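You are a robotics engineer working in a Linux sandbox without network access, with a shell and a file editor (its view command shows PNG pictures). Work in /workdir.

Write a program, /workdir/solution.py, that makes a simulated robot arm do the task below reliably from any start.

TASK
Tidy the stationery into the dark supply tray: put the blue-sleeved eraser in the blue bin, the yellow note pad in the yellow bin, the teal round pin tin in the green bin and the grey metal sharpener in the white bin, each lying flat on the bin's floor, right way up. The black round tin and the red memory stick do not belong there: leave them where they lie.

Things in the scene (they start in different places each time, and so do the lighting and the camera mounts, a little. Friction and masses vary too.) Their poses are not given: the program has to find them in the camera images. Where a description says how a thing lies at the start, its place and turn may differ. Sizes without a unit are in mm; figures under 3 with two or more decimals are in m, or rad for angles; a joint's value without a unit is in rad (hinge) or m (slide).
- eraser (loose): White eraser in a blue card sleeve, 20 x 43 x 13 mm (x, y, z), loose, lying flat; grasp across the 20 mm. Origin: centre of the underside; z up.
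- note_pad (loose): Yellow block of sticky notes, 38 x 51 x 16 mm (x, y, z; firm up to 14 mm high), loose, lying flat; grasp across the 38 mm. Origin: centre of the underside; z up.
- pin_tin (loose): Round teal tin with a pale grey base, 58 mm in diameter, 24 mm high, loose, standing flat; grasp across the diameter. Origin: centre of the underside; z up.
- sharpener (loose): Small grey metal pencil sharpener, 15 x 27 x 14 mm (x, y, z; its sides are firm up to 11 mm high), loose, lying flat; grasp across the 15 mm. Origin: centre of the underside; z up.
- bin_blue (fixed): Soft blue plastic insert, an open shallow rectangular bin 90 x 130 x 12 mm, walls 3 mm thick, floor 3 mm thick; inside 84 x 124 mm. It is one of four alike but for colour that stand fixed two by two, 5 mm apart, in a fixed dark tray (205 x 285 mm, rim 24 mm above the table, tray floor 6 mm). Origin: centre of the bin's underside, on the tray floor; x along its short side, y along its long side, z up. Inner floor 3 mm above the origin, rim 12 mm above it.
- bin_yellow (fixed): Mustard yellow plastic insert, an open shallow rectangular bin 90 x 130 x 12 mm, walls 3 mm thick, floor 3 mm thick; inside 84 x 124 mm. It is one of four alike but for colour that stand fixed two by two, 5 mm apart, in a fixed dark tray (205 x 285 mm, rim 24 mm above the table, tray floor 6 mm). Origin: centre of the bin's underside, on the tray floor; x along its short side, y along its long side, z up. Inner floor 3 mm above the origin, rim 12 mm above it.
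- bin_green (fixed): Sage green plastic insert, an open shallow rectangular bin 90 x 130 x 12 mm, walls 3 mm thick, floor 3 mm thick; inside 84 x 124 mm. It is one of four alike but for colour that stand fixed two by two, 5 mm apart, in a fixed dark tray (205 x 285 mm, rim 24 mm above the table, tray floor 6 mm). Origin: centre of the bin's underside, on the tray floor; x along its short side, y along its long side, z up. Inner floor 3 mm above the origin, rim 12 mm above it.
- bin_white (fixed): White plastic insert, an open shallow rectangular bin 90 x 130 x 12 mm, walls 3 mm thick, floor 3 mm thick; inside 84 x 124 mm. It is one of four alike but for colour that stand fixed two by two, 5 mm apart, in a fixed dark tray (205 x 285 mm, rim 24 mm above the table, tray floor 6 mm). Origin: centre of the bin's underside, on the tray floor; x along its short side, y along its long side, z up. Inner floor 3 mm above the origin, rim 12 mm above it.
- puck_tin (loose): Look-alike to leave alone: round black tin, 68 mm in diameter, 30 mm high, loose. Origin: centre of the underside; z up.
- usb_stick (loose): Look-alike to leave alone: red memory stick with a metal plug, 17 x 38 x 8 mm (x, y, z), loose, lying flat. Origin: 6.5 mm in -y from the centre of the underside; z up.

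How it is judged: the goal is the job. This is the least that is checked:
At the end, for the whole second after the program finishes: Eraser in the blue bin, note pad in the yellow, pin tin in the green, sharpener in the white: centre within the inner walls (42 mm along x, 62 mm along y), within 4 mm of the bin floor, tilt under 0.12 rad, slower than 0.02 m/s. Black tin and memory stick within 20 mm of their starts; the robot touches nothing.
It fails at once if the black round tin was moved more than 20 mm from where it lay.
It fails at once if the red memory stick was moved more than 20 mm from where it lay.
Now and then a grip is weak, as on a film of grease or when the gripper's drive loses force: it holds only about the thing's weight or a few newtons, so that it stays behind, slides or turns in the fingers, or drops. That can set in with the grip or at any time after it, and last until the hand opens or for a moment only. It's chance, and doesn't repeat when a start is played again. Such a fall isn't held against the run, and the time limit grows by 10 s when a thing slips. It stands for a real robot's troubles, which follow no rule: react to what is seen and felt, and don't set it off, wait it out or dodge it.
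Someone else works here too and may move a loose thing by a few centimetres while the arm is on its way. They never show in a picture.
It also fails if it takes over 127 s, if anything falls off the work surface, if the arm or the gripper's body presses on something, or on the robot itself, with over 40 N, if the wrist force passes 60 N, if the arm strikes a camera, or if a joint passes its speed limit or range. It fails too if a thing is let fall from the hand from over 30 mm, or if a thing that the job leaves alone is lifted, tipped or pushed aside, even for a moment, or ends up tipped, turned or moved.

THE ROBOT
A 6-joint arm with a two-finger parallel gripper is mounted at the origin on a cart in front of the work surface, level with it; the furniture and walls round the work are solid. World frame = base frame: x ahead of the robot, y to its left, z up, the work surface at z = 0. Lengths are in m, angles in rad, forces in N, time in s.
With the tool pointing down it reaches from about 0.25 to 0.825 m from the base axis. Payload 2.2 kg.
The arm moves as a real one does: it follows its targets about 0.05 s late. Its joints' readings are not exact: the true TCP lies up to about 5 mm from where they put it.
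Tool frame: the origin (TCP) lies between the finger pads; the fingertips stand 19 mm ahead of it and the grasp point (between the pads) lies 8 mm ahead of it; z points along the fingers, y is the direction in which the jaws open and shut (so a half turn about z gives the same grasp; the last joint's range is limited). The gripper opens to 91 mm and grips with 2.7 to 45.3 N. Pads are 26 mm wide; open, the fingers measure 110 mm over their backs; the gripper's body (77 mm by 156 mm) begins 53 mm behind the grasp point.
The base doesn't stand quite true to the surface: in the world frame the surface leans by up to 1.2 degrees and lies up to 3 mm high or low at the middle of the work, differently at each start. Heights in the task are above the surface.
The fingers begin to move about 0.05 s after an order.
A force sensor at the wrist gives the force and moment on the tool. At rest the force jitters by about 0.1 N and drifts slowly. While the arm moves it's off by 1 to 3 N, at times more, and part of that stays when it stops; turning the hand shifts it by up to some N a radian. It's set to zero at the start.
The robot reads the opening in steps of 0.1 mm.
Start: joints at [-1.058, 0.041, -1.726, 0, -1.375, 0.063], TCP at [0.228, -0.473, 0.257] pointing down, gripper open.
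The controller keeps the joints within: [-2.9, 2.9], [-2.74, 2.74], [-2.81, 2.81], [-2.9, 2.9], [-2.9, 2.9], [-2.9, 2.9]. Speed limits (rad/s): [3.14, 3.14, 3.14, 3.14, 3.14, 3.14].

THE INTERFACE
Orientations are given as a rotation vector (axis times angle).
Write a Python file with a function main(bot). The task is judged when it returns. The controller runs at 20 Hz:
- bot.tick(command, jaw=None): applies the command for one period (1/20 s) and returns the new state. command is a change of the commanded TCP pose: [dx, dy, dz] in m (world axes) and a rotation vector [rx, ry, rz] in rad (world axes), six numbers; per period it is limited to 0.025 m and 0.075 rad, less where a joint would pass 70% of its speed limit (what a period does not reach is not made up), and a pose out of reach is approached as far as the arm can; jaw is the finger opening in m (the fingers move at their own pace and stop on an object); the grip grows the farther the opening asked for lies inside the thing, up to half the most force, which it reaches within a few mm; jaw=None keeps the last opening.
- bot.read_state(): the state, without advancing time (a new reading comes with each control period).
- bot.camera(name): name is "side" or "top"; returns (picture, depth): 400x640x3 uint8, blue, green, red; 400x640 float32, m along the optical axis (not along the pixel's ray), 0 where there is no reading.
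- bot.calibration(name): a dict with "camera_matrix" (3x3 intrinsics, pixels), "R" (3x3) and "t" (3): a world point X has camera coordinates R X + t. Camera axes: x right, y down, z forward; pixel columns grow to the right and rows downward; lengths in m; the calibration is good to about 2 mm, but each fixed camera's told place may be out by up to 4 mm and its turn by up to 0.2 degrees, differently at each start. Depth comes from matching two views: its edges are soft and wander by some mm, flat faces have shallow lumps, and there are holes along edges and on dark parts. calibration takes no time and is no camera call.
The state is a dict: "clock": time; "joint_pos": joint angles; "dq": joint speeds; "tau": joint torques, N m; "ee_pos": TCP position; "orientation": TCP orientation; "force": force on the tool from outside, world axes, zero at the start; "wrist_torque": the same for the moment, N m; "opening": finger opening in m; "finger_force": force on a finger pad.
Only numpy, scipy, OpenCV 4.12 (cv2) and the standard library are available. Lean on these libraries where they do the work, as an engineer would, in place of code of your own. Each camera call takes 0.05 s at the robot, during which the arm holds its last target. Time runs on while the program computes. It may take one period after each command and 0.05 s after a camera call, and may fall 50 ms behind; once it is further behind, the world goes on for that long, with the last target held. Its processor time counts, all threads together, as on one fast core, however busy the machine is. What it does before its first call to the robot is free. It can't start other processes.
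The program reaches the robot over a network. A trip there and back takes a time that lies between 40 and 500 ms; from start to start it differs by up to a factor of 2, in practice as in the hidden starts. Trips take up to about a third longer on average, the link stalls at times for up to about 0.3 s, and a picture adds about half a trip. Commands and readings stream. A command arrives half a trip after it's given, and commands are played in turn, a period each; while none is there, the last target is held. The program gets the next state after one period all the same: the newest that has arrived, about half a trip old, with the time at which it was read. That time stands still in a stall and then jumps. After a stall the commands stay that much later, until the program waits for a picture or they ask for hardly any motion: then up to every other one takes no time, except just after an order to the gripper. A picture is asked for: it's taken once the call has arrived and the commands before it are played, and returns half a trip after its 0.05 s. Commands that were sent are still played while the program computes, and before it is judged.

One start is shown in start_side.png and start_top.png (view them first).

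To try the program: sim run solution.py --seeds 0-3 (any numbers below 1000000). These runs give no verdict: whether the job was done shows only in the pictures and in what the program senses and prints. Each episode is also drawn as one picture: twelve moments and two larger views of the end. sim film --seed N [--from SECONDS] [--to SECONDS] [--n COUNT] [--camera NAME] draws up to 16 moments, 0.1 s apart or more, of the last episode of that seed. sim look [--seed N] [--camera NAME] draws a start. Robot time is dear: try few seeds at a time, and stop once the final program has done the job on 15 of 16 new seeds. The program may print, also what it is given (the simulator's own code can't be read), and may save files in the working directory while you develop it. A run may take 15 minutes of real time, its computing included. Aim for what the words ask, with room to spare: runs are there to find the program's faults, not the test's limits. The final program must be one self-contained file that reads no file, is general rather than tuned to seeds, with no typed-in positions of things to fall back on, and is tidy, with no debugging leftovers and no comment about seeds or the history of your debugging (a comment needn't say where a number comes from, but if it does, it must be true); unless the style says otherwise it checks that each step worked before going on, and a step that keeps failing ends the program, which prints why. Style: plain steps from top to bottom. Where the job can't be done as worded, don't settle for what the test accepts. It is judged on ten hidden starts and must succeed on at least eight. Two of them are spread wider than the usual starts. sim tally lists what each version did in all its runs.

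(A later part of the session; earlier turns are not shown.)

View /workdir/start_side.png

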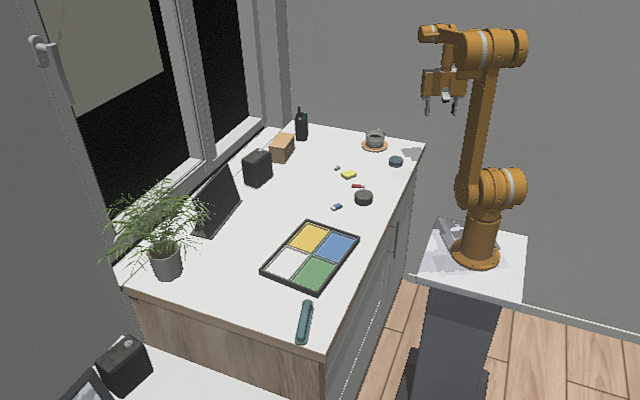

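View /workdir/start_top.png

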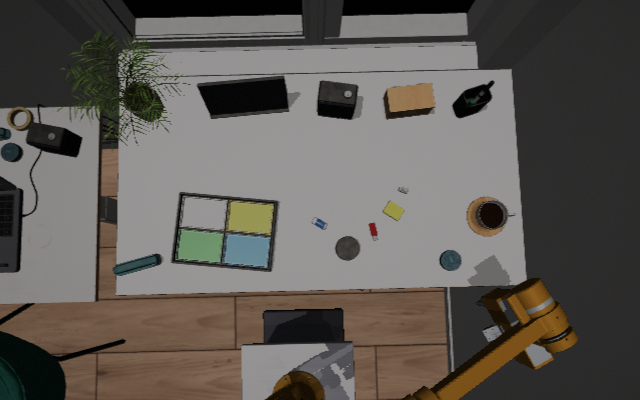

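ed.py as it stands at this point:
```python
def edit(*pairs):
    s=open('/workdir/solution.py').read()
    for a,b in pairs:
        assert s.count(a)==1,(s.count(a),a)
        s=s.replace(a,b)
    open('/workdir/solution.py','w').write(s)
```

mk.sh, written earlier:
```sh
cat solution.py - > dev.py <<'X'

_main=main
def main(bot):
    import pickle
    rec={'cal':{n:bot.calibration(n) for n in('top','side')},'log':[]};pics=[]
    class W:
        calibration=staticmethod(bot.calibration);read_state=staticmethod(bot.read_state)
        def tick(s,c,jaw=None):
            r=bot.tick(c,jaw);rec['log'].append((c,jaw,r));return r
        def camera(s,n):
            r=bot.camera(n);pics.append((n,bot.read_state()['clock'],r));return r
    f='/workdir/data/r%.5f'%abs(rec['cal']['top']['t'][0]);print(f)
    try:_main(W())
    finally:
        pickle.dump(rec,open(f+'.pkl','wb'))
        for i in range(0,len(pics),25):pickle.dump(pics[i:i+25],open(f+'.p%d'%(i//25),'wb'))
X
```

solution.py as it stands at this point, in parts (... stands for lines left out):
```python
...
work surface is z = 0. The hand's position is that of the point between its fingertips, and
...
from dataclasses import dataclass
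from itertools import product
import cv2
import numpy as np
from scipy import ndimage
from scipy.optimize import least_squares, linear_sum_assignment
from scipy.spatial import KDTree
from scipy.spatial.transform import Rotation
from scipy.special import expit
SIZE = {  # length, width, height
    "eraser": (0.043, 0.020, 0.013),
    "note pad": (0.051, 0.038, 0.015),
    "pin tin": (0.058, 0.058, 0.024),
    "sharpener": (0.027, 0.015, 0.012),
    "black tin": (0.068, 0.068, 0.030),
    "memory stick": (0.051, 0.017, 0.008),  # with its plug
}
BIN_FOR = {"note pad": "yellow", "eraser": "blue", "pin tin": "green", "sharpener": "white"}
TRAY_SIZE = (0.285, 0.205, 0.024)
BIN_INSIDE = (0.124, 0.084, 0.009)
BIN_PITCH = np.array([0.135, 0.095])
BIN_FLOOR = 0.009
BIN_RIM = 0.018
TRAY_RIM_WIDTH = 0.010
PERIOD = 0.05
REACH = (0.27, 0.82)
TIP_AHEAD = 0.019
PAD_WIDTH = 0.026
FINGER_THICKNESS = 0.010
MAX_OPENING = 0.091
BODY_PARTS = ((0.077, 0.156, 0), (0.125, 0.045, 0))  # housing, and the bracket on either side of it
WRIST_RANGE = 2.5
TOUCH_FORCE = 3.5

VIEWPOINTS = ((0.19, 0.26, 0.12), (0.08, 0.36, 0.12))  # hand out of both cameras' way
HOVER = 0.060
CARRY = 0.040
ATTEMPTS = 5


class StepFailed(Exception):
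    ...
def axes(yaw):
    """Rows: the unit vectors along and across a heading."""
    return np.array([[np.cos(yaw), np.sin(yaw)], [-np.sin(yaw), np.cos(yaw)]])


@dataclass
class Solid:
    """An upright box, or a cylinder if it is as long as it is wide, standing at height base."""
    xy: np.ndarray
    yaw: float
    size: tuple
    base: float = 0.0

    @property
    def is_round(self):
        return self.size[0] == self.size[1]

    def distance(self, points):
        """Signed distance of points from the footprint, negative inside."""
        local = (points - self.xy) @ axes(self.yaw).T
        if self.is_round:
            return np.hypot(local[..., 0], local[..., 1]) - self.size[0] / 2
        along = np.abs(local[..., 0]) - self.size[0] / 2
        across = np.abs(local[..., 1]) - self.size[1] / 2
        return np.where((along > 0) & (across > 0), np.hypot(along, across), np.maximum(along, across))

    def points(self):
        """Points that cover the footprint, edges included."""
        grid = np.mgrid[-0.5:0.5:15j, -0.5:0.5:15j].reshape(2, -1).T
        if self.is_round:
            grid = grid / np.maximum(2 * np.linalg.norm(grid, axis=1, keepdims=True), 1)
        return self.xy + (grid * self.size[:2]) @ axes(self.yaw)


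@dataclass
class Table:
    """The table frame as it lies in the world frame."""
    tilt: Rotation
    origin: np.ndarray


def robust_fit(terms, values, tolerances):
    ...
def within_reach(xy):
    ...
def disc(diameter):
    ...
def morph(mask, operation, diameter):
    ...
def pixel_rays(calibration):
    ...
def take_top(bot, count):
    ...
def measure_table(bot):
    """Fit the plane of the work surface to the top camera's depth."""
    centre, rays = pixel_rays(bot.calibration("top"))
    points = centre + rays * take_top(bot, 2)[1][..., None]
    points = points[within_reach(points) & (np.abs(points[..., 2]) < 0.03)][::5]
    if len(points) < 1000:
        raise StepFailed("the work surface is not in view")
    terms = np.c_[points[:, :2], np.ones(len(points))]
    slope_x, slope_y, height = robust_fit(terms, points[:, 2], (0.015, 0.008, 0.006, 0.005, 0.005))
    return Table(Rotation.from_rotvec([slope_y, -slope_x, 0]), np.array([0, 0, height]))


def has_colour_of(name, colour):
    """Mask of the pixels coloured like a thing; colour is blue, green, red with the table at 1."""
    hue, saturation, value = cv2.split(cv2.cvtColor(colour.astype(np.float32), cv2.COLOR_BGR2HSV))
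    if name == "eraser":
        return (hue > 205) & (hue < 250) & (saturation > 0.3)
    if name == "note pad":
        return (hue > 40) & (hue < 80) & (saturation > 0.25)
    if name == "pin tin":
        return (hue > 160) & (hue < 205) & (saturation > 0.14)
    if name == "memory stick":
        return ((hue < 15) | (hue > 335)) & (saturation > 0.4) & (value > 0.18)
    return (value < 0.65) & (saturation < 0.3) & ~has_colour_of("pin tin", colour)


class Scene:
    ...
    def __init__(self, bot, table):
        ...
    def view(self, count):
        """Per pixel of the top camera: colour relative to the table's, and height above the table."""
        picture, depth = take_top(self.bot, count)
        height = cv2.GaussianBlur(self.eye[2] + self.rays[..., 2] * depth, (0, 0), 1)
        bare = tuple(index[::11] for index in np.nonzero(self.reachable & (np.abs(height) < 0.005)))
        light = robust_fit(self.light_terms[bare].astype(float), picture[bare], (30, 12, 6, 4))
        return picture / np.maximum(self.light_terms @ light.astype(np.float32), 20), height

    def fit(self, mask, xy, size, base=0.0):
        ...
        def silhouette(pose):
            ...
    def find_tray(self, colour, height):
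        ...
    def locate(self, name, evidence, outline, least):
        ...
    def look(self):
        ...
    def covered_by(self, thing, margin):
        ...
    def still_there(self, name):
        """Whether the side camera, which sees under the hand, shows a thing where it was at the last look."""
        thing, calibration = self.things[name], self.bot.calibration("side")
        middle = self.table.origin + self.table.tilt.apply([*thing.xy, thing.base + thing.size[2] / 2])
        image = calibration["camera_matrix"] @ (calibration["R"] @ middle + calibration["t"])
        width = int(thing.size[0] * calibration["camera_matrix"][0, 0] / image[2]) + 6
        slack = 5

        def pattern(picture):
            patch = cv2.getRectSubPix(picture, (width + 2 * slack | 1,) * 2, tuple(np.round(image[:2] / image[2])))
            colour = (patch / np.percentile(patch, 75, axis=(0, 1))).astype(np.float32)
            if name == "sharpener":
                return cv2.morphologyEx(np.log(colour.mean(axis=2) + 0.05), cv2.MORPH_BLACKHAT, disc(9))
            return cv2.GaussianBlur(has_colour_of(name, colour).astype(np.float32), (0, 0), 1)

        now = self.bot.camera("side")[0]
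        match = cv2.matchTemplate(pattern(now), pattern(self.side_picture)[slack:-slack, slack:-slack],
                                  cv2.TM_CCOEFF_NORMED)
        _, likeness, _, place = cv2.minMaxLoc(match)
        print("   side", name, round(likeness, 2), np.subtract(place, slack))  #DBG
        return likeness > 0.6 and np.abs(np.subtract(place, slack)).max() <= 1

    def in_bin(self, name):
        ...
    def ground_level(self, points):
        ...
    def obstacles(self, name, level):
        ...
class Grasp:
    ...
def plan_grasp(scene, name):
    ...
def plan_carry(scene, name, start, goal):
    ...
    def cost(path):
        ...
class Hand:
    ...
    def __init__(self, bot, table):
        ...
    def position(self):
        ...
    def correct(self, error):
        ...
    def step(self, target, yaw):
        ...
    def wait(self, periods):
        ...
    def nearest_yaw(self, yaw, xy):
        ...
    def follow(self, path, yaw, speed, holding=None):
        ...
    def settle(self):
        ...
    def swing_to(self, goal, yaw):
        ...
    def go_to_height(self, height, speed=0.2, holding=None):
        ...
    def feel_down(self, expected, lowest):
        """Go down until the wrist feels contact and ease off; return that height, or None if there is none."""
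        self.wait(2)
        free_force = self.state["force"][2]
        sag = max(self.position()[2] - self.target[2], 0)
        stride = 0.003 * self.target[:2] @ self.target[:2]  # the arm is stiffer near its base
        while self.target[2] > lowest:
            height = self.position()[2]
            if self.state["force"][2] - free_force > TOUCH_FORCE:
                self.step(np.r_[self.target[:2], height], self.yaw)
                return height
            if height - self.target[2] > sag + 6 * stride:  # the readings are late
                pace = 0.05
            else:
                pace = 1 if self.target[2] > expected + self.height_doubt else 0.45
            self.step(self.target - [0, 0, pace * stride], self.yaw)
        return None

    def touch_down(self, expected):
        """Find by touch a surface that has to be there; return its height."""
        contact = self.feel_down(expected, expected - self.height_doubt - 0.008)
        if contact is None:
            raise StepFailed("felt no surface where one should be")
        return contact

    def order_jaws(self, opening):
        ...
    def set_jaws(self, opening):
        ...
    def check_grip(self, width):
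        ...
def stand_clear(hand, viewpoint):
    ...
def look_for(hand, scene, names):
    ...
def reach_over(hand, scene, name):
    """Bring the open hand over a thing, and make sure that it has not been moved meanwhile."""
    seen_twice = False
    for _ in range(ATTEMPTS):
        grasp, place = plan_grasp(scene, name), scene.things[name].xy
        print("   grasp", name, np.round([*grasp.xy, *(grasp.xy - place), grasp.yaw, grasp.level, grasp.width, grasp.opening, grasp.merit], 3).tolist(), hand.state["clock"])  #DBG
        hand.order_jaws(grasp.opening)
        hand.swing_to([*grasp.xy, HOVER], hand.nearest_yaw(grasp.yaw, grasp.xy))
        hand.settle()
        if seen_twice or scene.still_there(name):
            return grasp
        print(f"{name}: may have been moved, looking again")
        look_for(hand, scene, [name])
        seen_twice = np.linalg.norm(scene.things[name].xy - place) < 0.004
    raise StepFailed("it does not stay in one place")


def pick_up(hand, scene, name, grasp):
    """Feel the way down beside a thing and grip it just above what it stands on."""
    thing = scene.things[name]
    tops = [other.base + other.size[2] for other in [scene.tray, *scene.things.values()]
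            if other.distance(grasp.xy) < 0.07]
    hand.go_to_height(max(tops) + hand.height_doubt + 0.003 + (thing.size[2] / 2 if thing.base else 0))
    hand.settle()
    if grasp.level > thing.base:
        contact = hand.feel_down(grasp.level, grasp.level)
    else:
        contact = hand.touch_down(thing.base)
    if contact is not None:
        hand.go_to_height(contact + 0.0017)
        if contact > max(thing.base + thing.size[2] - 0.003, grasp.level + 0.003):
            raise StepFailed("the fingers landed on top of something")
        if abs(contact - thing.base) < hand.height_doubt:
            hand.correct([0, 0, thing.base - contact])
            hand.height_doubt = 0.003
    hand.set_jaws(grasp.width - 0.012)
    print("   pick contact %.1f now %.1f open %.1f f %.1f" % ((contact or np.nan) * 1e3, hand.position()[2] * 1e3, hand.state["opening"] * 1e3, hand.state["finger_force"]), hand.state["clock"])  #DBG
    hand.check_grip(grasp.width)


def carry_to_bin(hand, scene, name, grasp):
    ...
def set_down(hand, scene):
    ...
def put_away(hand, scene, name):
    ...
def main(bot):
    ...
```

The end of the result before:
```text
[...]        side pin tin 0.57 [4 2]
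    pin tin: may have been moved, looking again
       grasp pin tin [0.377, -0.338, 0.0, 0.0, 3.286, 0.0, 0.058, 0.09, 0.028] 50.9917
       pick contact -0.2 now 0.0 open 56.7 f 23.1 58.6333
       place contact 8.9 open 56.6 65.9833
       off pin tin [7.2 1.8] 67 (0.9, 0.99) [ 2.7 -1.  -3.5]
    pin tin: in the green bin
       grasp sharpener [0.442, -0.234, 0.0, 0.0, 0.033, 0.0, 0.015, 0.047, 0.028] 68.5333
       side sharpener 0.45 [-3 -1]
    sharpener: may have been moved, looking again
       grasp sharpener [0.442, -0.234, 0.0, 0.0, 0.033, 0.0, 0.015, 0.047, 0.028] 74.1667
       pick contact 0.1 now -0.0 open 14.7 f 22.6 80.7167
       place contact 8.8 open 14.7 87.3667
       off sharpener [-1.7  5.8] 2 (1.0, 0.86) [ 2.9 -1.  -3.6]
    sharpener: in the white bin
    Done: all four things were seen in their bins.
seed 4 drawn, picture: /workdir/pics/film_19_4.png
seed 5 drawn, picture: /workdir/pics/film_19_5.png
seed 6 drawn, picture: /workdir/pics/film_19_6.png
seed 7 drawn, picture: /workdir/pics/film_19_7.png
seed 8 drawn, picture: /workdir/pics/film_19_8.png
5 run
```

```bash
cd /workdir; cat > fl2.py <<'E'
import pickle,sys,numpy as np
np.set_printoptions(suppress=True,linewidth=200)
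for f in sys.argv[1:]:
  L=pickle.load(open(f'data/r{f}.pkl','rb'))['log']
  F=np.array([np.linalg.norm(s['force']) for _,_,s in L])
  print(f,[(L[i][2]['clock'],float(F[i].round(1))) for i in range(10,len(F)-10) if F[i]>10 and F[i]==F[i-10:i+10].max()])
  i=F.argmax()
  for c,j,s in L[i-12:i+6]:print(s['clock'],(np.array(c[:3])*1e3).round(2),j,(s['ee_pos']*1e3).round(1),s['force'].round(1),round(s['opening']*1e3,1),round(s['finger_force'],1))
E
python3 fl2.py 0.03081 0.02922 0.03371
python3 - <<'E'
import pickle,numpy as np,solution as S
for i in range(8):
    d=pickle.load(open(f'data/s{i}.pkl','rb'));o=[]
    for n in('top','side'):
        c,r=S.pixel_rays(d[n+'c']);P=c+r*d[n][0][1][...,None];P=P[S.within_reach(P)&(abs(P[...,2])<.03)]
        k=S.robust_fit(np.c_[P[:,:2]-[.5,-.05],np.ones(len(P))],P[:,2],(.015,.008,.006,.005));o.append((k*1e3).round(1))
    print(i,*o,[2.5,1.6,-3,3.3,5.9,10.6,-1.9,-2.4][i])
E
```

```text
0.03081 [(11.4167, 13.3), (19.8667, 35.8), (34.7167, 13.8), (42.2167, 60.1), (58.0333, 12.6), (66.3333, 11.6), (80.2667, 12.0), (88.0167, 53.2)]
41.6167 [-0.   -0.   -0.27] None [442.8  90.6  29.7] [-0.5  1.  -0.3] 18.7 22.7
41.6667 [-0.   -0.   -0.27] None [442.8  90.6  29.4] [-0.7  1.4 -0.1] 18.7 22.7
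41.7167 [-0.   -0.   -0.27] None [442.8  90.6  29.1] [-0.9  1.1 -0.1] 18.7 22.7
41.7667 [-0.   -0.   -0.27] None [442.8  90.6  29.1] [-3.   1.2  6.2] 18.7 24.6
41.8167 [0.02 0.   2.05] None [442.8  90.6  29.1] [-3.3  1.   7.9] 18.7 25.2
41.8667 [0. 0. 0.] 0.03272 [442.8  90.6  29.1] [-3.9  1.1 10.5] 18.7 26.1
41.9167 [0. 0. 0.] None [442.8  90.6  29.1] [-4.6  1.  13. ] 18.7 27.0
41.9583 [0. 0. 0.] None [442.8  90.6  29.1] [-4.6  1.1 13.5] 18.7 27.2
42.0167 [0. 0. 0.] None [442.8  90.6  29.1] [-5.   1.2 13.8] 18.9 12.3
42.0667 [0. 0. 0.] None [441.6  90.4  29.1] [-18.7   1.8  26.8] 21.6 13.5
42.1167 [0. 0. 0.] None [439.5  90.1  29.1] [-29.2   0.6  41.2] 26.2 20.8
42.1667 [0. 0. 0.] None [437.8  89.8  29.3] [-33.9   0.   44.9] 30.2 22.4
42.2167 [0. 0. 0.] None [437.1  89.7  29.3] [-35.4  -0.5  48.5] 31.5 24.0
42.2667 [0. 0. 0.] None [436.9  89.7  29.4] [-35.6  -0.6  47.9] 32.0 23.8
42.3167 [0. 0. 0.] None [436.8  89.7  29.4] [-35.5  -0.7  48.1] 32.2 23.9
42.3667 [0. 0. 0.] None [436.8  89.7  29.4] [-35.6  -0.8  48.2] 32.2 23.9
42.4167 [0. 0. 0.] None [436.7  89.7  29.4] [-35.7  -0.9  48.2] 32.2 23.9
42.4667 [0.01 0.   0.56] None [436.7  89.7  29.4] [-35.7  -1.   48.2] 32.3 23.9
0.02922 [(10.5417, 11.4), (16.4417, 14.8), (25.3833, 14.5), (32.2833, 26.9), (46.975, 10.1), (52.725, 17.7), (67.1, 13.6), (73.4, 44.3)]
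72.8 [-0.01 -0.   -0.54] None [588.3 239.9  31.2] [4.7 1.3 0.2] 18.7 22.6
72.85 [-0.01 -0.   -0.54] None [588.3 239.9  30.6] [ 4.5  1.6 -0.1] 18.7 22.6
72.9083 [-0.01 -0.   -0.54] None [588.3 239.9  30. ] [ 5.   1.2 -0.2] 18.7 22.6
72.95 [-0.01 -0.   -0.54] None [588.3 239.9  29.8] [2.7 0.2 6.6] 18.7 26.2
73.0 [0.04 0.01 2.87] None [588.3 239.9  29.8] [2.5 0.3 8. ] 18.7 26.8
73.05 [0. 0. 0.] 0.03272 [588.3 239.9  29.8] [ 1.9  0.2 10.5] 18.7 27.9
73.1 [0. 0. 0.] None [588.3 239.9  29.8] [ 1.4  0.1 12.4] 18.7 28.6
73.15 [0. 0. 0.] None [588.3 239.9  29.8] [ 1.4  0.1 12.3] 18.7 28.6
73.2 [0. 0. 0.] None [587.8 240.   29.8] [-9.4  1.5 19.2] 20.0 9.5
73.25 [0. 0. 0.] None [586.  240.4  29.8] [-16.1   2.9  27. ] 23.8 13.7
73.3 [0. 0. 0.] None [583.9 240.9  30. ] [-24.6   2.   33.2] 28.6 16.7
73.35 [0. 0. 0.] None [582.7 241.1  30.1] [-26.6   0.5  32.3] 31.1 16.1
73.4 [0. 0. 0.] None [582.3 241.2  30.1] [-26.9  -0.1  35.2] 31.9 17.4
73.45 [0. 0. 0.] None [582.2 241.3  30.1] [-26.9  -0.1  34.5] 32.2 17.1
73.5 [0. 0. 0.] None [582.1 241.3  30.1] [-26.9  -0.2  34.5] 32.3 17.1
73.55 [0. 0. 0.] None [582.1 241.3  30.1] [-26.9  -0.3  34.7] 32.3 17.1
73.6 [0. 0. 0.] None [582.1 241.3  30.1] [-27.   -0.2  34.7] 32.3 17.2
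73.65 [0.01 0.   0.56] None [582.1 241.3  30.1] [-26.9  -0.3  34.9] 32.3 17.2
0.03371 [(10.7, 13.0), (20.5917, 14.0), (26.9417, 17.8), (35.4083, 10.1), (43.2583, 24.7), (51.3333, 12.6), (57.9833, 54.3), (66.875, 12.1), (76.625, 24.8)]
57.3833 [-0.01  0.   -0.38] None [510.1 147.4  28.9] [-0.5 -0.1  0.3] 18.7 22.7
57.4333 [-0.01  0.   -0.38] None [510.1 147.4  28.8] [-2.1  0.1  7.1] 18.7 26.4
57.4833 [ 0.04 -0.    2.1 ] None [510.1 147.4  28.8] [-2.5 -0.1  8. ] 18.7 26.6
57.5333 [0. 0. 0.] 0.03272 [510.1 147.4  28.8] [-3.1 -0.  10.6] 18.7 27.6
57.5833 [0. 0. 0.] None [510.1 147.4  28.8] [-3.3 -0.1 11.1] 18.7 27.8
57.6333 [0. 0. 0.] None [510.1 147.4  28.8] [-3.7 -0.1 11.3] 18.9 12.9
57.6833 [0. 0. 0.] None [508.9 147.1  28.8] [-16.5  -2.2  23.6] 21.6 11.5
57.7333 [0. 0. 0.] None [506.9 146.6  28.9] [-26.3  -2.3  35.5] 26.2 17.4
57.7833 [0. 0. 0.] None [505.2 146.2  29. ] [-31.4  -5.1  40.5] 30.2 19.8
57.8333 [0. 0. 0.] None [504.5 146.1  29.1] [-32.6  -5.7  43. ] 31.5 21.1
57.8833 [0. 0. 0.] None [504.3 146.   29.1] [-32.8  -5.7  42.6] 32.0 20.9
57.9333 [0. 0. 0.] None [504.2 146.   29.1] [-32.9  -5.8  42.6] 32.2 20.9
57.9833 [0. 0. 0.] None [504.2 146.   29.1] [-33.1  -5.7  42.7] 32.2 20.9
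58.0333 [ 0.01 -0.    0.57] None [504.2 146.   29.1] [-33.1  -5.8  42.7] 32.3 20.9
58.0833 [ 0.03 -0.    1.67] None [504.1 146.   29.1] [-33.   -5.8  42.7] 32.3 20.9
58.1333 [ 0.05 -0.    2.71] None [504.1 146.   29.1] [-32.1  -5.6  39.8] 32.3 19.5
58.1833 [ 0.07 -0.01  3.62] None [504.1 146.   29.2] [-28.5  -5.3  28.6] 32.3 14.0
58.2333 [ 0.08 -0.01  4.38] None [506.7 146.8  29.3] [-0.5  0.8 -1.1] 32.6 0.0
0 [-0.1 12.   1. ] [ 0.1 11.9 -2.5] 2.5
1 [-19.6   2.4   0.1] [-21.6  -2.6   1. ] 1.6
2 [ 4.  16.   3.3] [12.2 15.7 -7.1] -3
3 [19.3  3.2 -5.8] [22.9  0.5  1.9] 3.3
4 [-13.8  -3.1  -1.5] [-14.   -2.5  -4.6] 5.9
5 [  0.5  17.3 -10.6] [ 2.4 14.5  0.1] 10.6
6 [-13.9   2.3   5.3] [-11.    3.9   3.7] -1.9
7 [12.9 17.5  4.1] [ 8.9 14.6  2. ] -2.4
```

```bash
cd /workdir; python3 - <<'E'
from ed import edit
s=open('solution.py').read()
def between(a,b): 
    i=s.index(a);return s[i:s.index(b,i)]
edit(
("    origin: np.ndarray\n","    origin: np.ndarray\n    depth_scale: float  # makes the top camera's depth agree with this frame\n"),
('''"""Fit the plane of the work surface to the top camera's depth."""''','''"""Take the surface's lean from depth. Its height at the middle, zero, is known better than depth tells."""'''),
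(between("    terms = np.c_[points","\n\ndef has_colour"),'''    middle = points[:, :2].mean(axis=0)
    terms = np.c_[points[:, :2] - middle, np.ones(len(points))]
    *slope, height = robust_fit(terms, points[:, 2], (0.015, 0.008, 0.006, 0.005, 0.005))
    return Table(tilt=Rotation.from_rotvec([slope[1], -slope[0], 0]), origin=np.array([0, 0, -middle @ slope]),
                 depth_scale=centre[2] / (centre[2] - height))
'''),
("(np.abs(points[..., 2]) < 0.03)","(np.abs(points[..., 2]) < 0.04)"),
("self.rays[..., 2] * depth, (0","self.rays[..., 2] * depth * self.table.depth_scale, (0"),
('''                self.step(np.r_[self.target[:2], height], self.yaw)
''','''                self.ease_off(height)
'''),
("    def touch_down(",'''    def ease_off(self, contact):
        """Rise just clear of a contact: fingertips that rest on a surface wedge when the jaws move."""
        self.step(np.r_[self.target[:2], contact + 0.0012], self.yaw)
        self.wait(4)
        for _ in range(25):
            if self.position()[2] > contact + 0.0003:
                return
            self.step(self.target + [0, 0, 0.00012], self.yaw)

    def touch_down('''),
("        hand.go_to_height(contact + 0.0017)\n",""),
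)
E
cat > side.py <<'E'
import pickle,glob,numpy as np,cv2,solution as S
def load(f):
    r=pickle.load(open(f'data/r{f}.pkl','rb'));r['pics']=r.get('pics') or sum([pickle.load(open(g,'rb')) for g in sorted(glob.glob(f'data/r{f}.p[0-9]'))],[]);return r
class B:
    def __init__(s,r):s.r=r;s.i=0
    def calibration(s,n):return s.r['cal'][n]
    def camera(s,n):
        p=s.r['pics'][s.i];s.i+=1;assert p[0]==n;return p[2]
if __name__=='__main__':
  out=[]
  for f in sorted(glob.glob('data/r*.pkl')):
    r=load(f[6:-4]);b=B(r);sc=S.Scene(b,S.measure_table(b))
    while b.i<len(r['pics']):
        p=r['pics'][b.i]
        if p[0]=='top':sc.look();continue
        b.i+=1
        s=min(r['log'],key=lambda l:abs(l[2]['clock']-p[1]))[2]
        n=min(sc.things,key=lambda n:np.linalg.norm(sc.things[n].xy-s['ee_pos'][:2]));t=sc.things[n];c=r['cal']['side']
        im=c['camera_matrix']@(c['R']@(sc.table.origin+sc.table.tilt.apply([*t.xy,t.size[2]/2]))+c['t'])
        out.append((n,t.size[0]*472/im[2],[cv2.getRectSubPix(x,(61,61),tuple(np.round(im[:2]/im[2]))) for x in(sc.side_picture,p[2][0])]))
  out.sort(key=lambda o:o[0]);pickle.dump(out,open('data/side.pk','wb'))
  T=[np.vstack([x[12:-12,12:-12] for x in o[2]]) for o in out];T+=[T[0]*0]*(-len(T)%12)
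  cv2.imwrite('a.png',cv2.resize(np.vstack([np.hstack(T[i:i+12]) for i in range(0,len(T),12)]),None,fx=4,fy=4,interpolation=0))
E
python3 side.py
```

View /workdir/a.png

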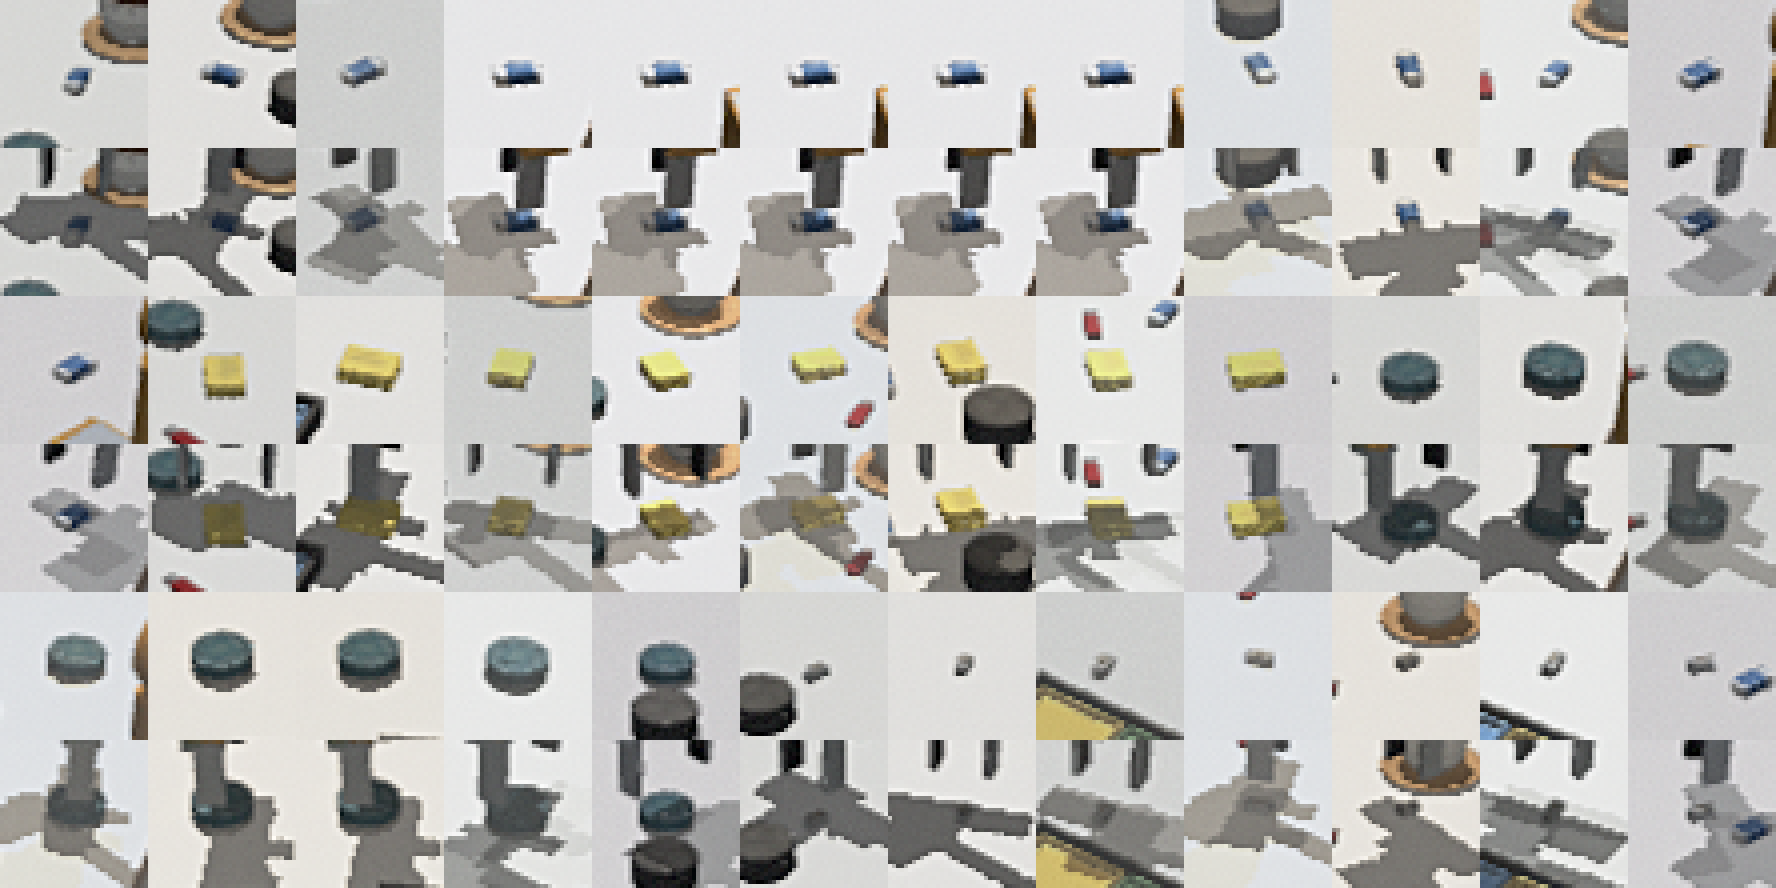

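```bash
cd /workdir; python3 - <<'E'
from ed import edit
s=open('solution.py').read()
def between(a,b): 
    i=s.index(a);return s[i:s.index(b,i)]
edit(
(between("            colour = (patch /","\n        now ="),'''            logs = np.log(patch.astype(np.float32) + 8)
            if name == "sharpener":
                return cv2.morphologyEx(logs.mean(axis=2), cv2.MORPH_BLACKHAT, disc(9))
            return cv2.GaussianBlur(logs[..., 0] - logs[..., 2], (0, 0), 0.7)  # blue to red: shadows hardly alter it
'''),
("(width + 2 * slack | 1,) * 2","((width + 2 * slack) | 1,) * 2"),
("likeness > 0.6","likeness > 0.55"),
("((0.19, 0.26, 0.12), (0.08, 0.36, 0.12))","((0.16, 0.28, 0.12), (0.05, 0.38, 0.12))"),
("        hand.swing_to([*grasp.xy, HOVER], hand","""        hover = max(HOVER, thing.base + thing.size[2] + 0.75 * grasp.opening)  # no finger in the side view's way
        hand.swing_to([*grasp.xy, hover], hand"""),
("grasp, place = plan_grasp(scene, name), scene.things[name].xy","grasp, thing = plan_grasp(scene, name), scene.things[name]"),
("(grasp.xy - place)","(grasp.xy - thing.xy)"),
("scene.things[name].xy - place)","scene.things[name].xy - thing.xy)"),
)
import pickle,numpy as np,cv2,solution as S
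for n,w,(a,b) in pickle.load(open('data/side.pk','rb')):
    W=(int(w)+16)|1
    def pat(p,d=(0,0)):
        l=np.log(cv2.getRectSubPix(p,(W,W),(30+d[0],30+d[1])).astype('f4')+8)
        return cv2.morphologyEx(l.mean(2),cv2.MORPH_BLACKHAT,S.disc(9)) if n=='sharpener' else cv2.GaussianBlur(l[...,0]-l[...,2],(0,0),.7)
    def t(d):
        _,l,_,p=cv2.minMaxLoc(cv2.matchTemplate(pat(b,d),pat(a)[5:-5,5:-5],cv2.TM_CCOEFF_NORMED));return l,l>.55 and abs(np.subtract(p,5)).max()<=1
    print(n,'%.2f %s'%t((0,0)),'missed moves',sum(t((x,y))[1] for x in range(-10,11) for y in range(-7,8) if max(abs(x),abs(y))>=3),end=' | ')
E
sh mk.sh; sim run dev.py --seeds 5; sim run dev.py --seeds 8-11
```

```text
eraser 0.94 True missed moves 0 | eraser 0.99 True missed moves 0 | eraser 0.97 True missed moves 0 | eraser 0.97 True missed moves 0 | eraser 0.98 True missed moves 0 | eraser 0.98 True missed moves 0 | eraser 0.97 True missed moves 0 | eraser 0.97 True missed moves 0 | eraser 0.89 True missed moves 0 | eraser 1.00 True missed moves 0 | eraser 0.94 True missed moves 0 | eraser 1.00 True missed moves 0 | eraser 0.99 True missed moves 0 | note pad 1.00 True missed moves 0 | note pad 0.97 True missed moves 0 | note pad 0.99 True missed moves 0 | note pad 0.98 True missed moves 0 | note pad 0.97 True missed moves 0 | note pad 1.00 True missed moves 0 | note pad 0.95 True missed moves 0 | note pad 1.00 True missed moves 0 | pin tin 0.98 True missed moves 0 | pin tin 0.87 True missed moves 0 | pin tin 0.85 True missed moves 0 | pin tin 0.67 False missed moves 3 | pin tin 0.83 True missed moves 0 | pin tin 0.85 True missed moves 0 | pin tin 0.84 True missed moves 0 | pin tin 0.99 True missed moves 0 | sharpener 0.66 True missed moves 0 | sharpener 0.46 False missed moves 0 | sharpener 0.71 True missed moves 0 | sharpener 0.45 False missed moves 6 | sharpener 0.72 True missed moves 3 | sharpener 0.68 True missed moves 0 | sharpener 0.88 True missed moves 0 | seed 5: ran (78.07 s, 1.46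 s of it while the program computed)
  peaks (forces smoothed over 0.04 s; joint_speed as a share of its limit): {'wrist_N': 10.62, 'joint_speed': 0.55}
  printed:
    /workdir/data/r0.02939
       grasp note pad [0.487, -0.414, 0.0, 0.0, 2.334, 0.0, 0.038, 0.07, 0.028] 4.45
       side note pad 0.98 [0 0]
       pick contact -0.4 now 4.3 open 38.1 f 22.4 13.15
       place contact 12.8 open 38.1 21.1
       off note pad [-1.   2.1] 86 (0.6, 0.89) [-0.1 -0.5  0.4]
    note pad: in the yellow bin
       grasp eraser [0.378, -0.181, 0.0, 0.0, 0.448, 0.0, 0.02, 0.052, 0.028] 24.2
       side eraser 0.97 [0 0]
       pick contact 0.4 now 2.1 open 18.7 f 22.6 31.4333
       place contact 10.5 open 18.7 38.1333
       off eraser [0.5 5. ] 4 (0.72, 0.94) [-3.7 -0.1  0. ]
    eraser: in the blue bin
       grasp sharpener [0.505, -0.143, 0.0, 0.0, 2.552, 0.0, 0.015, 0.047, 0.028] 40.8833
       side sharpener 0.7 [ 0 -1]
       pick contact -0.3 now 3.6 open 14.7 f 22.6 48.375
       place contact 8.9 open 14.8 54.175
       off sharpener [-0.8  1.2] 180 (1.0, 0.89) [-4.1 -0.   0.4]
    sharpener: in the white bin
       grasp pin tin [0.551, -0.326, 0.0, 0.0, 3.557, 0.0, 0.058, 0.09, 0.027] 57.075
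       side pin tin 0.95 [0 0]
       pick contact -0.1 now 4.0 open 57.0 f 22.7 65.7583
       place contact 12.7 open 57.0 72.7583
       off pin tin [2.4 4.3] 161 (0.92, 0.99) [-3.9  2.3  0.5]
    pin tin: in the green bin
    Done: all four things were seen in their bins.
seed 5 drawn, picture: /workdir/pics/film_20_5.png
1 run
seed 8: ran (85.84 s, 1.78 s of it while the program computed)
  peaks (forces smoothed over 0.04 s; joint_speed as a share of its limit): {'wrist_N': 12.6, 'joint_speed': 0.48}; upsets: ['eraser was moved 16 mm at 8.0 s']
  printed:
    /workdir/data/r0.03081
       grasp note pad [0.56, -0.437, 0.0, 0.0, 0.696, 0.0, 0.038, 0.07, 0.028] 4.9833
       side note pad 0.97 [0 0]
       pick contact 0.4 now 3.9 open 37.9 f 22.6 13.9167
       place contact 12.6 open 37.9 21.3667
       off note pad [-1.7  6.8] 89 (0.61, 0.92) [ 0.2 -1.3 -0.4]
    note pad: in the yellow bin
       grasp eraser [0.575, -0.203, 0.0, 0.0, 2.249, 0.0, 0.02, 0.052, 0.028] 24.1667
       side eraser 0.88 [0 0]
       pick contact 0.2 now 4.0 open 18.6 f 22.6 32.7583
       place contact 13.0 open 18.6 38.8083
       off eraser [-3.6  3.9] 2 (0.63, 0.95) [-2.4 -1.7 -0.6]
    eraser: in the blue bin
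       grasp pin tin [0.377, -0.338, 0.0, 0.0, 3.286, 0.0, 0.058, 0.09, 0.028] 41.4583
       side pin tin 0.78 [0 1]
       pick contact -0.2 now 2.4 open 56.6 f 22.6 50.1583
       place contact 11.5 open 56.6 57.6583
       off pin tin [0.8 2. ] 144 (0.88, 0.99) [-2.6 -0.6 -0.3]
    pin tin: in the green bin
       grasp sharpener [0.441, -0.234, 0.0, 0.0, 0.033, 0.0, 0.015, 0.047, 0.028] 60.2083
       side sharpener 0.4 [-3 -1]
    sharpener: may have been moved, looking again
       grasp sharpener [0.441, -0.234, 0.0, 0.0, 0.033, 0.0, 0.015, 0.047, 0.028] 66.175
       pick contact 0.1 now 2.4 open 14.7 f 22.7 73.2917
       place contact 11.4 open 14.7 80.8917
       off sharpener [-0.7  2. ] 6 (1.0, 0.88) [-3.6 -0.8 -0.5]
    sharpener: in the white bin
    Done: all four things were seen in their bins.
seed 9: ran (85.78 s, 1.83 s of it while the program computed)
  peaks (forces smoothed over 0.04 s; joint_speed as a share of its limit): {'wrist_N': 12.34, 'joint_speed': 0.51}; upsets: ['eraser was moved 22 mm at 7.3 s']
  printed:
    /workdir/data/r0.02683
       grasp eraser [0.373, -0.301, 0.0, 0.0, 2.862, 0.0, 0.02, 0.052, 0.028] 4.6333
       side eraser 0.73 [5 0]
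    eraser: may have been moved, looking again
       grasp eraser [0.354, -0.313, 0.0, 0.0, 2.799, 0.0, 0.02, 0.052, 0.028] 10.7667
       side eraser 0.99 [0 0]
       pick contact 0.4 now 2.3 open 18.7 f 22.6 19.2083
       place contact 11.1 open 18.7 27.3083
       off eraser [ 3.9 -0.8] 2 (0.82, 0.97) [ 1.2  0.2 -0.4]
    eraser: in the blue bin
       grasp note pad [0.43, -0.353, 0.0, 0.0, 1.195, 0.0, 0.038, 0.07, 0.028] 29.9083
       side note pad 0.99 [0 0]
       pick contact -0.3 now 4.0 open 37.9 f 22.5 38.125
       place contact 12.7 open 37.9 45.925
       off note pad [ 0.8 -6.1] 90 (0.61, 0.96) [ 1.1  1.1 -0.1]
    note pad: in the yellow bin
       grasp pin tin [0.558, -0.33, 0.0, 0.0, 3.279, 0.0, 0.058, 0.09, 0.028] 48.775
       side pin tin 0.98 [0 0]
       pick contact -0.3 now 4.2 open 57.3 f 22.7 57.3917
       place contact 13.4 open 57.3 64.8417
       off pin tin [2.  2.1] 173 (0.94, 1.0) [0.8 2.9 0.2]
    pin tin: in the green bin
       grasp sharpener [0.68, -0.11, 0.0, 0.0, 1.427, 0.0, 0.015, 0.047, 0.028] 67.6417
       side sharpener 0.67 [0 0]
       pick contact -0.2 now 3.6 open 14.7 f 22.6 75.2833
       place contact 11.7 open 14.7 80.4833
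       off sharpener [-2.4 -0.3] 6 (1.0, 0.96) [1.7 3.  0.4]
    sharpener: in the white bin
    Done: all four things were seen in their bins.
seed 10: ran (100.06 s, 2.23 s of it while the program computed)
  peaks (forces smoothed over 0.04 s; joint_speed as a share of its limit): {'wrist_N': 11.83, 'joint_speed': 0.53}
  printed:
    /workdir/data/r0.04248
       grasp note pad [0.627, -0.126, 0.0, 0.0, 1.797, 0.0, 0.038, 0.07, 0.028] 4.6333
       side note pad 0.96 [0 0]
       pick contact 2.3 now 4.2 open 37.9 f 22.6 12.5417
       place contact 12.5 open 37.9 17.7417
       off note pad [ 3.4 -3. ] 90 (0.83, 0.97) [ 0.5  3.  -2.3]
    note pad: in the yellow bin
       grasp eraser [0.644, -0.225, 0.0, 0.0, 0.879, 0.0, 0.02, 0.052, 0.028] 20.9917
       side eraser 0.91 [0 0]
       pick contact 0.2 now 4.0 open 18.6 f 22.7 28.75
       place contact 11.8 open 18.6 34.75
       off eraser [-0.5  2.8] 3 (0.87, 0.96) [-1.1  3.3 -2.6]
    eraser: in the blue bin
       grasp pin tin [0.385, -0.291, 0.0, 0.0, 2.965, 0.0, 0.058, 0.09, 0.028] 37.75
       side pin tin 0.88 [1 1]
       pick contact 0.9 now 3.4 open 57.2 f 22.7 46.5667
       place contact 10.3 open 57.2 54.3667
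       off pin tin [0.8 1.9] 34 (0.9, 0.98) [-0.9  4.2 -3.5]
    pin tin: in the green bin
       grasp sharpener [0.52, -0.154, 0.0, 0.0, 0.726, 0.0, 0.015, 0.039, 0.022] 57.1667
       side sharpener 0.49 [5 1]
    sharpener: may have been moved, looking again
       grasp sharpener [0.52, -0.154, 0.0, 0.0, 0.726, 0.0, 0.015, 0.039, 0.022] 62.8333
       pick contact -0.8 now 3.8 open 14.7 f 22.6 71.0333
    sharpener: the jaws are 8 mm apart, not 15 mm
       at 71.4333 [ 0.51731424 -0.15353332  0.01234744]
       off sharpener [-351.1  120.8] 138 (0.96, 0.93) [-0.9  4.2 -2.7]
       grasp sharpener [0.516, -0.15, 0.0, 0.0, 0.669, 0.0, 0.015, 0.035, 0.02] 74.5333
       side sharpener 0.52 [0 0]
    sharpener: may have been moved, looking again
       grasp sharpener [0.516, -0.15, 0.0, 0.0, 0.669, 0.0, 0.015, 0.035, 0.02] 80.05
       pick contact -0.0 now 3.7 open 14.7 f 22.6 88.15
       place contact 10.9 open 14.7 94.5
       off sharpener [ 0.8 -0.1] 5 (1.0, 0.88) [-0.4  4.2 -2.7]
    sharpener: in the white bin
    Done: all four things were seen in their bins.
seed 11: ran (95.99 s, 1.85 s of it while the program computed)
  peaks (forces smoothed over 0.04 s; joint_speed as a share of its limit): {'wrist_N': 14.27, 'joint_speed': 0.4}
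  printed:
    /workdir/data/r0.03935
       grasp eraser [0.39, -0.343, 0.0, 0.0, 2.745, 0.0, 0.02, 0.052, 0.028] 4.6083
       side eraser 1.0 [0 0]
       pick contact -2.5 now 2.4 open 18.6 f 22.6 13.9583
       place contact 11.6 open 18.6 21.8583
       off eraser [-15.2  10.7] 178 (0.89, 0.98) [-7.9  2.1  2.5]
    eraser: in the blue bin
       grasp pin tin [0.512, -0.18, 0.0, 0.0, 2.885, 0.0, 0.058, 0.09, 0.028] 24.4667
       side pin tin 1.0 [0 0]
       pick contact 0.3 now 3.8 open 56.6 f 22.7 32.6833
       place contact 9.1 open 56.7 38.7333
       off pin tin [-5.9  1.7] 26 (0.9, 0.99) [-9.  -1.9  2.2]
    pin tin: in the green bin
       grasp sharpener [0.56, -0.423, 0.0, 0.0, 2.799, 0.0, 0.015, 0.047, 0.028] 41.6333
       side sharpener 0.76 [0 0]
       pick contact -0.1 now 4.1 open 20.0 f 22.6 49.725
    sharpener: the jaws are 20 mm apart, not 15 mm
       at 49.725 [ 0.55928537 -0.42316312  0.00405312]
       place contact 3.0 open 14.7 50.9333
       off sharpener [-640.1 -208.5] 96 (1.0, 0.98) [-9.  -1.9  2.2]
       grasp sharpener [0.559, -0.418, 0.0, 0.0, 2.99, 0.0, 0.015, 0.047, 0.028] 55.4833
       side sharpener 0.82 [0 0]
       pick contact -0.0 now 3.8 open 14.7 f 22.6 63.6
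       place contact 12.2 open 14.7 72.1083
       off sharpener [-3.7  2.9] 179 (1.0, 0.97) [-10.9  -1.4   2.3]
    sharpener: in the white bin
       grasp note pad [0.483, -0.361, 0.0, 0.0, 2.953, 0.0, 0.038, 0.07, 0.026] 74.8167
       side note pad 1.0 [0 0]
       pick contact -0.1 now 4.0 open 37.9 f 22.6 83.5167
       place contact 13.1 open 37.9 90.925
       off note pad [-2.8  4. ] 94 (0.89, 1.0) [-11.4  -3.    2.3]
    note pad: in the yellow bin
    Done: all four things were seen in their bins.
seed 8 drawn, picture: /workdir/pics/film_24_8.png
seed 9 drawn, picture: /workdir/pics/film_24_9.png
seed 10 drawn, picture: /workdir/pics/film_24_10.png
seed 11 drawn, picture: /workdir/pics/film_24_11.png
4 run
```

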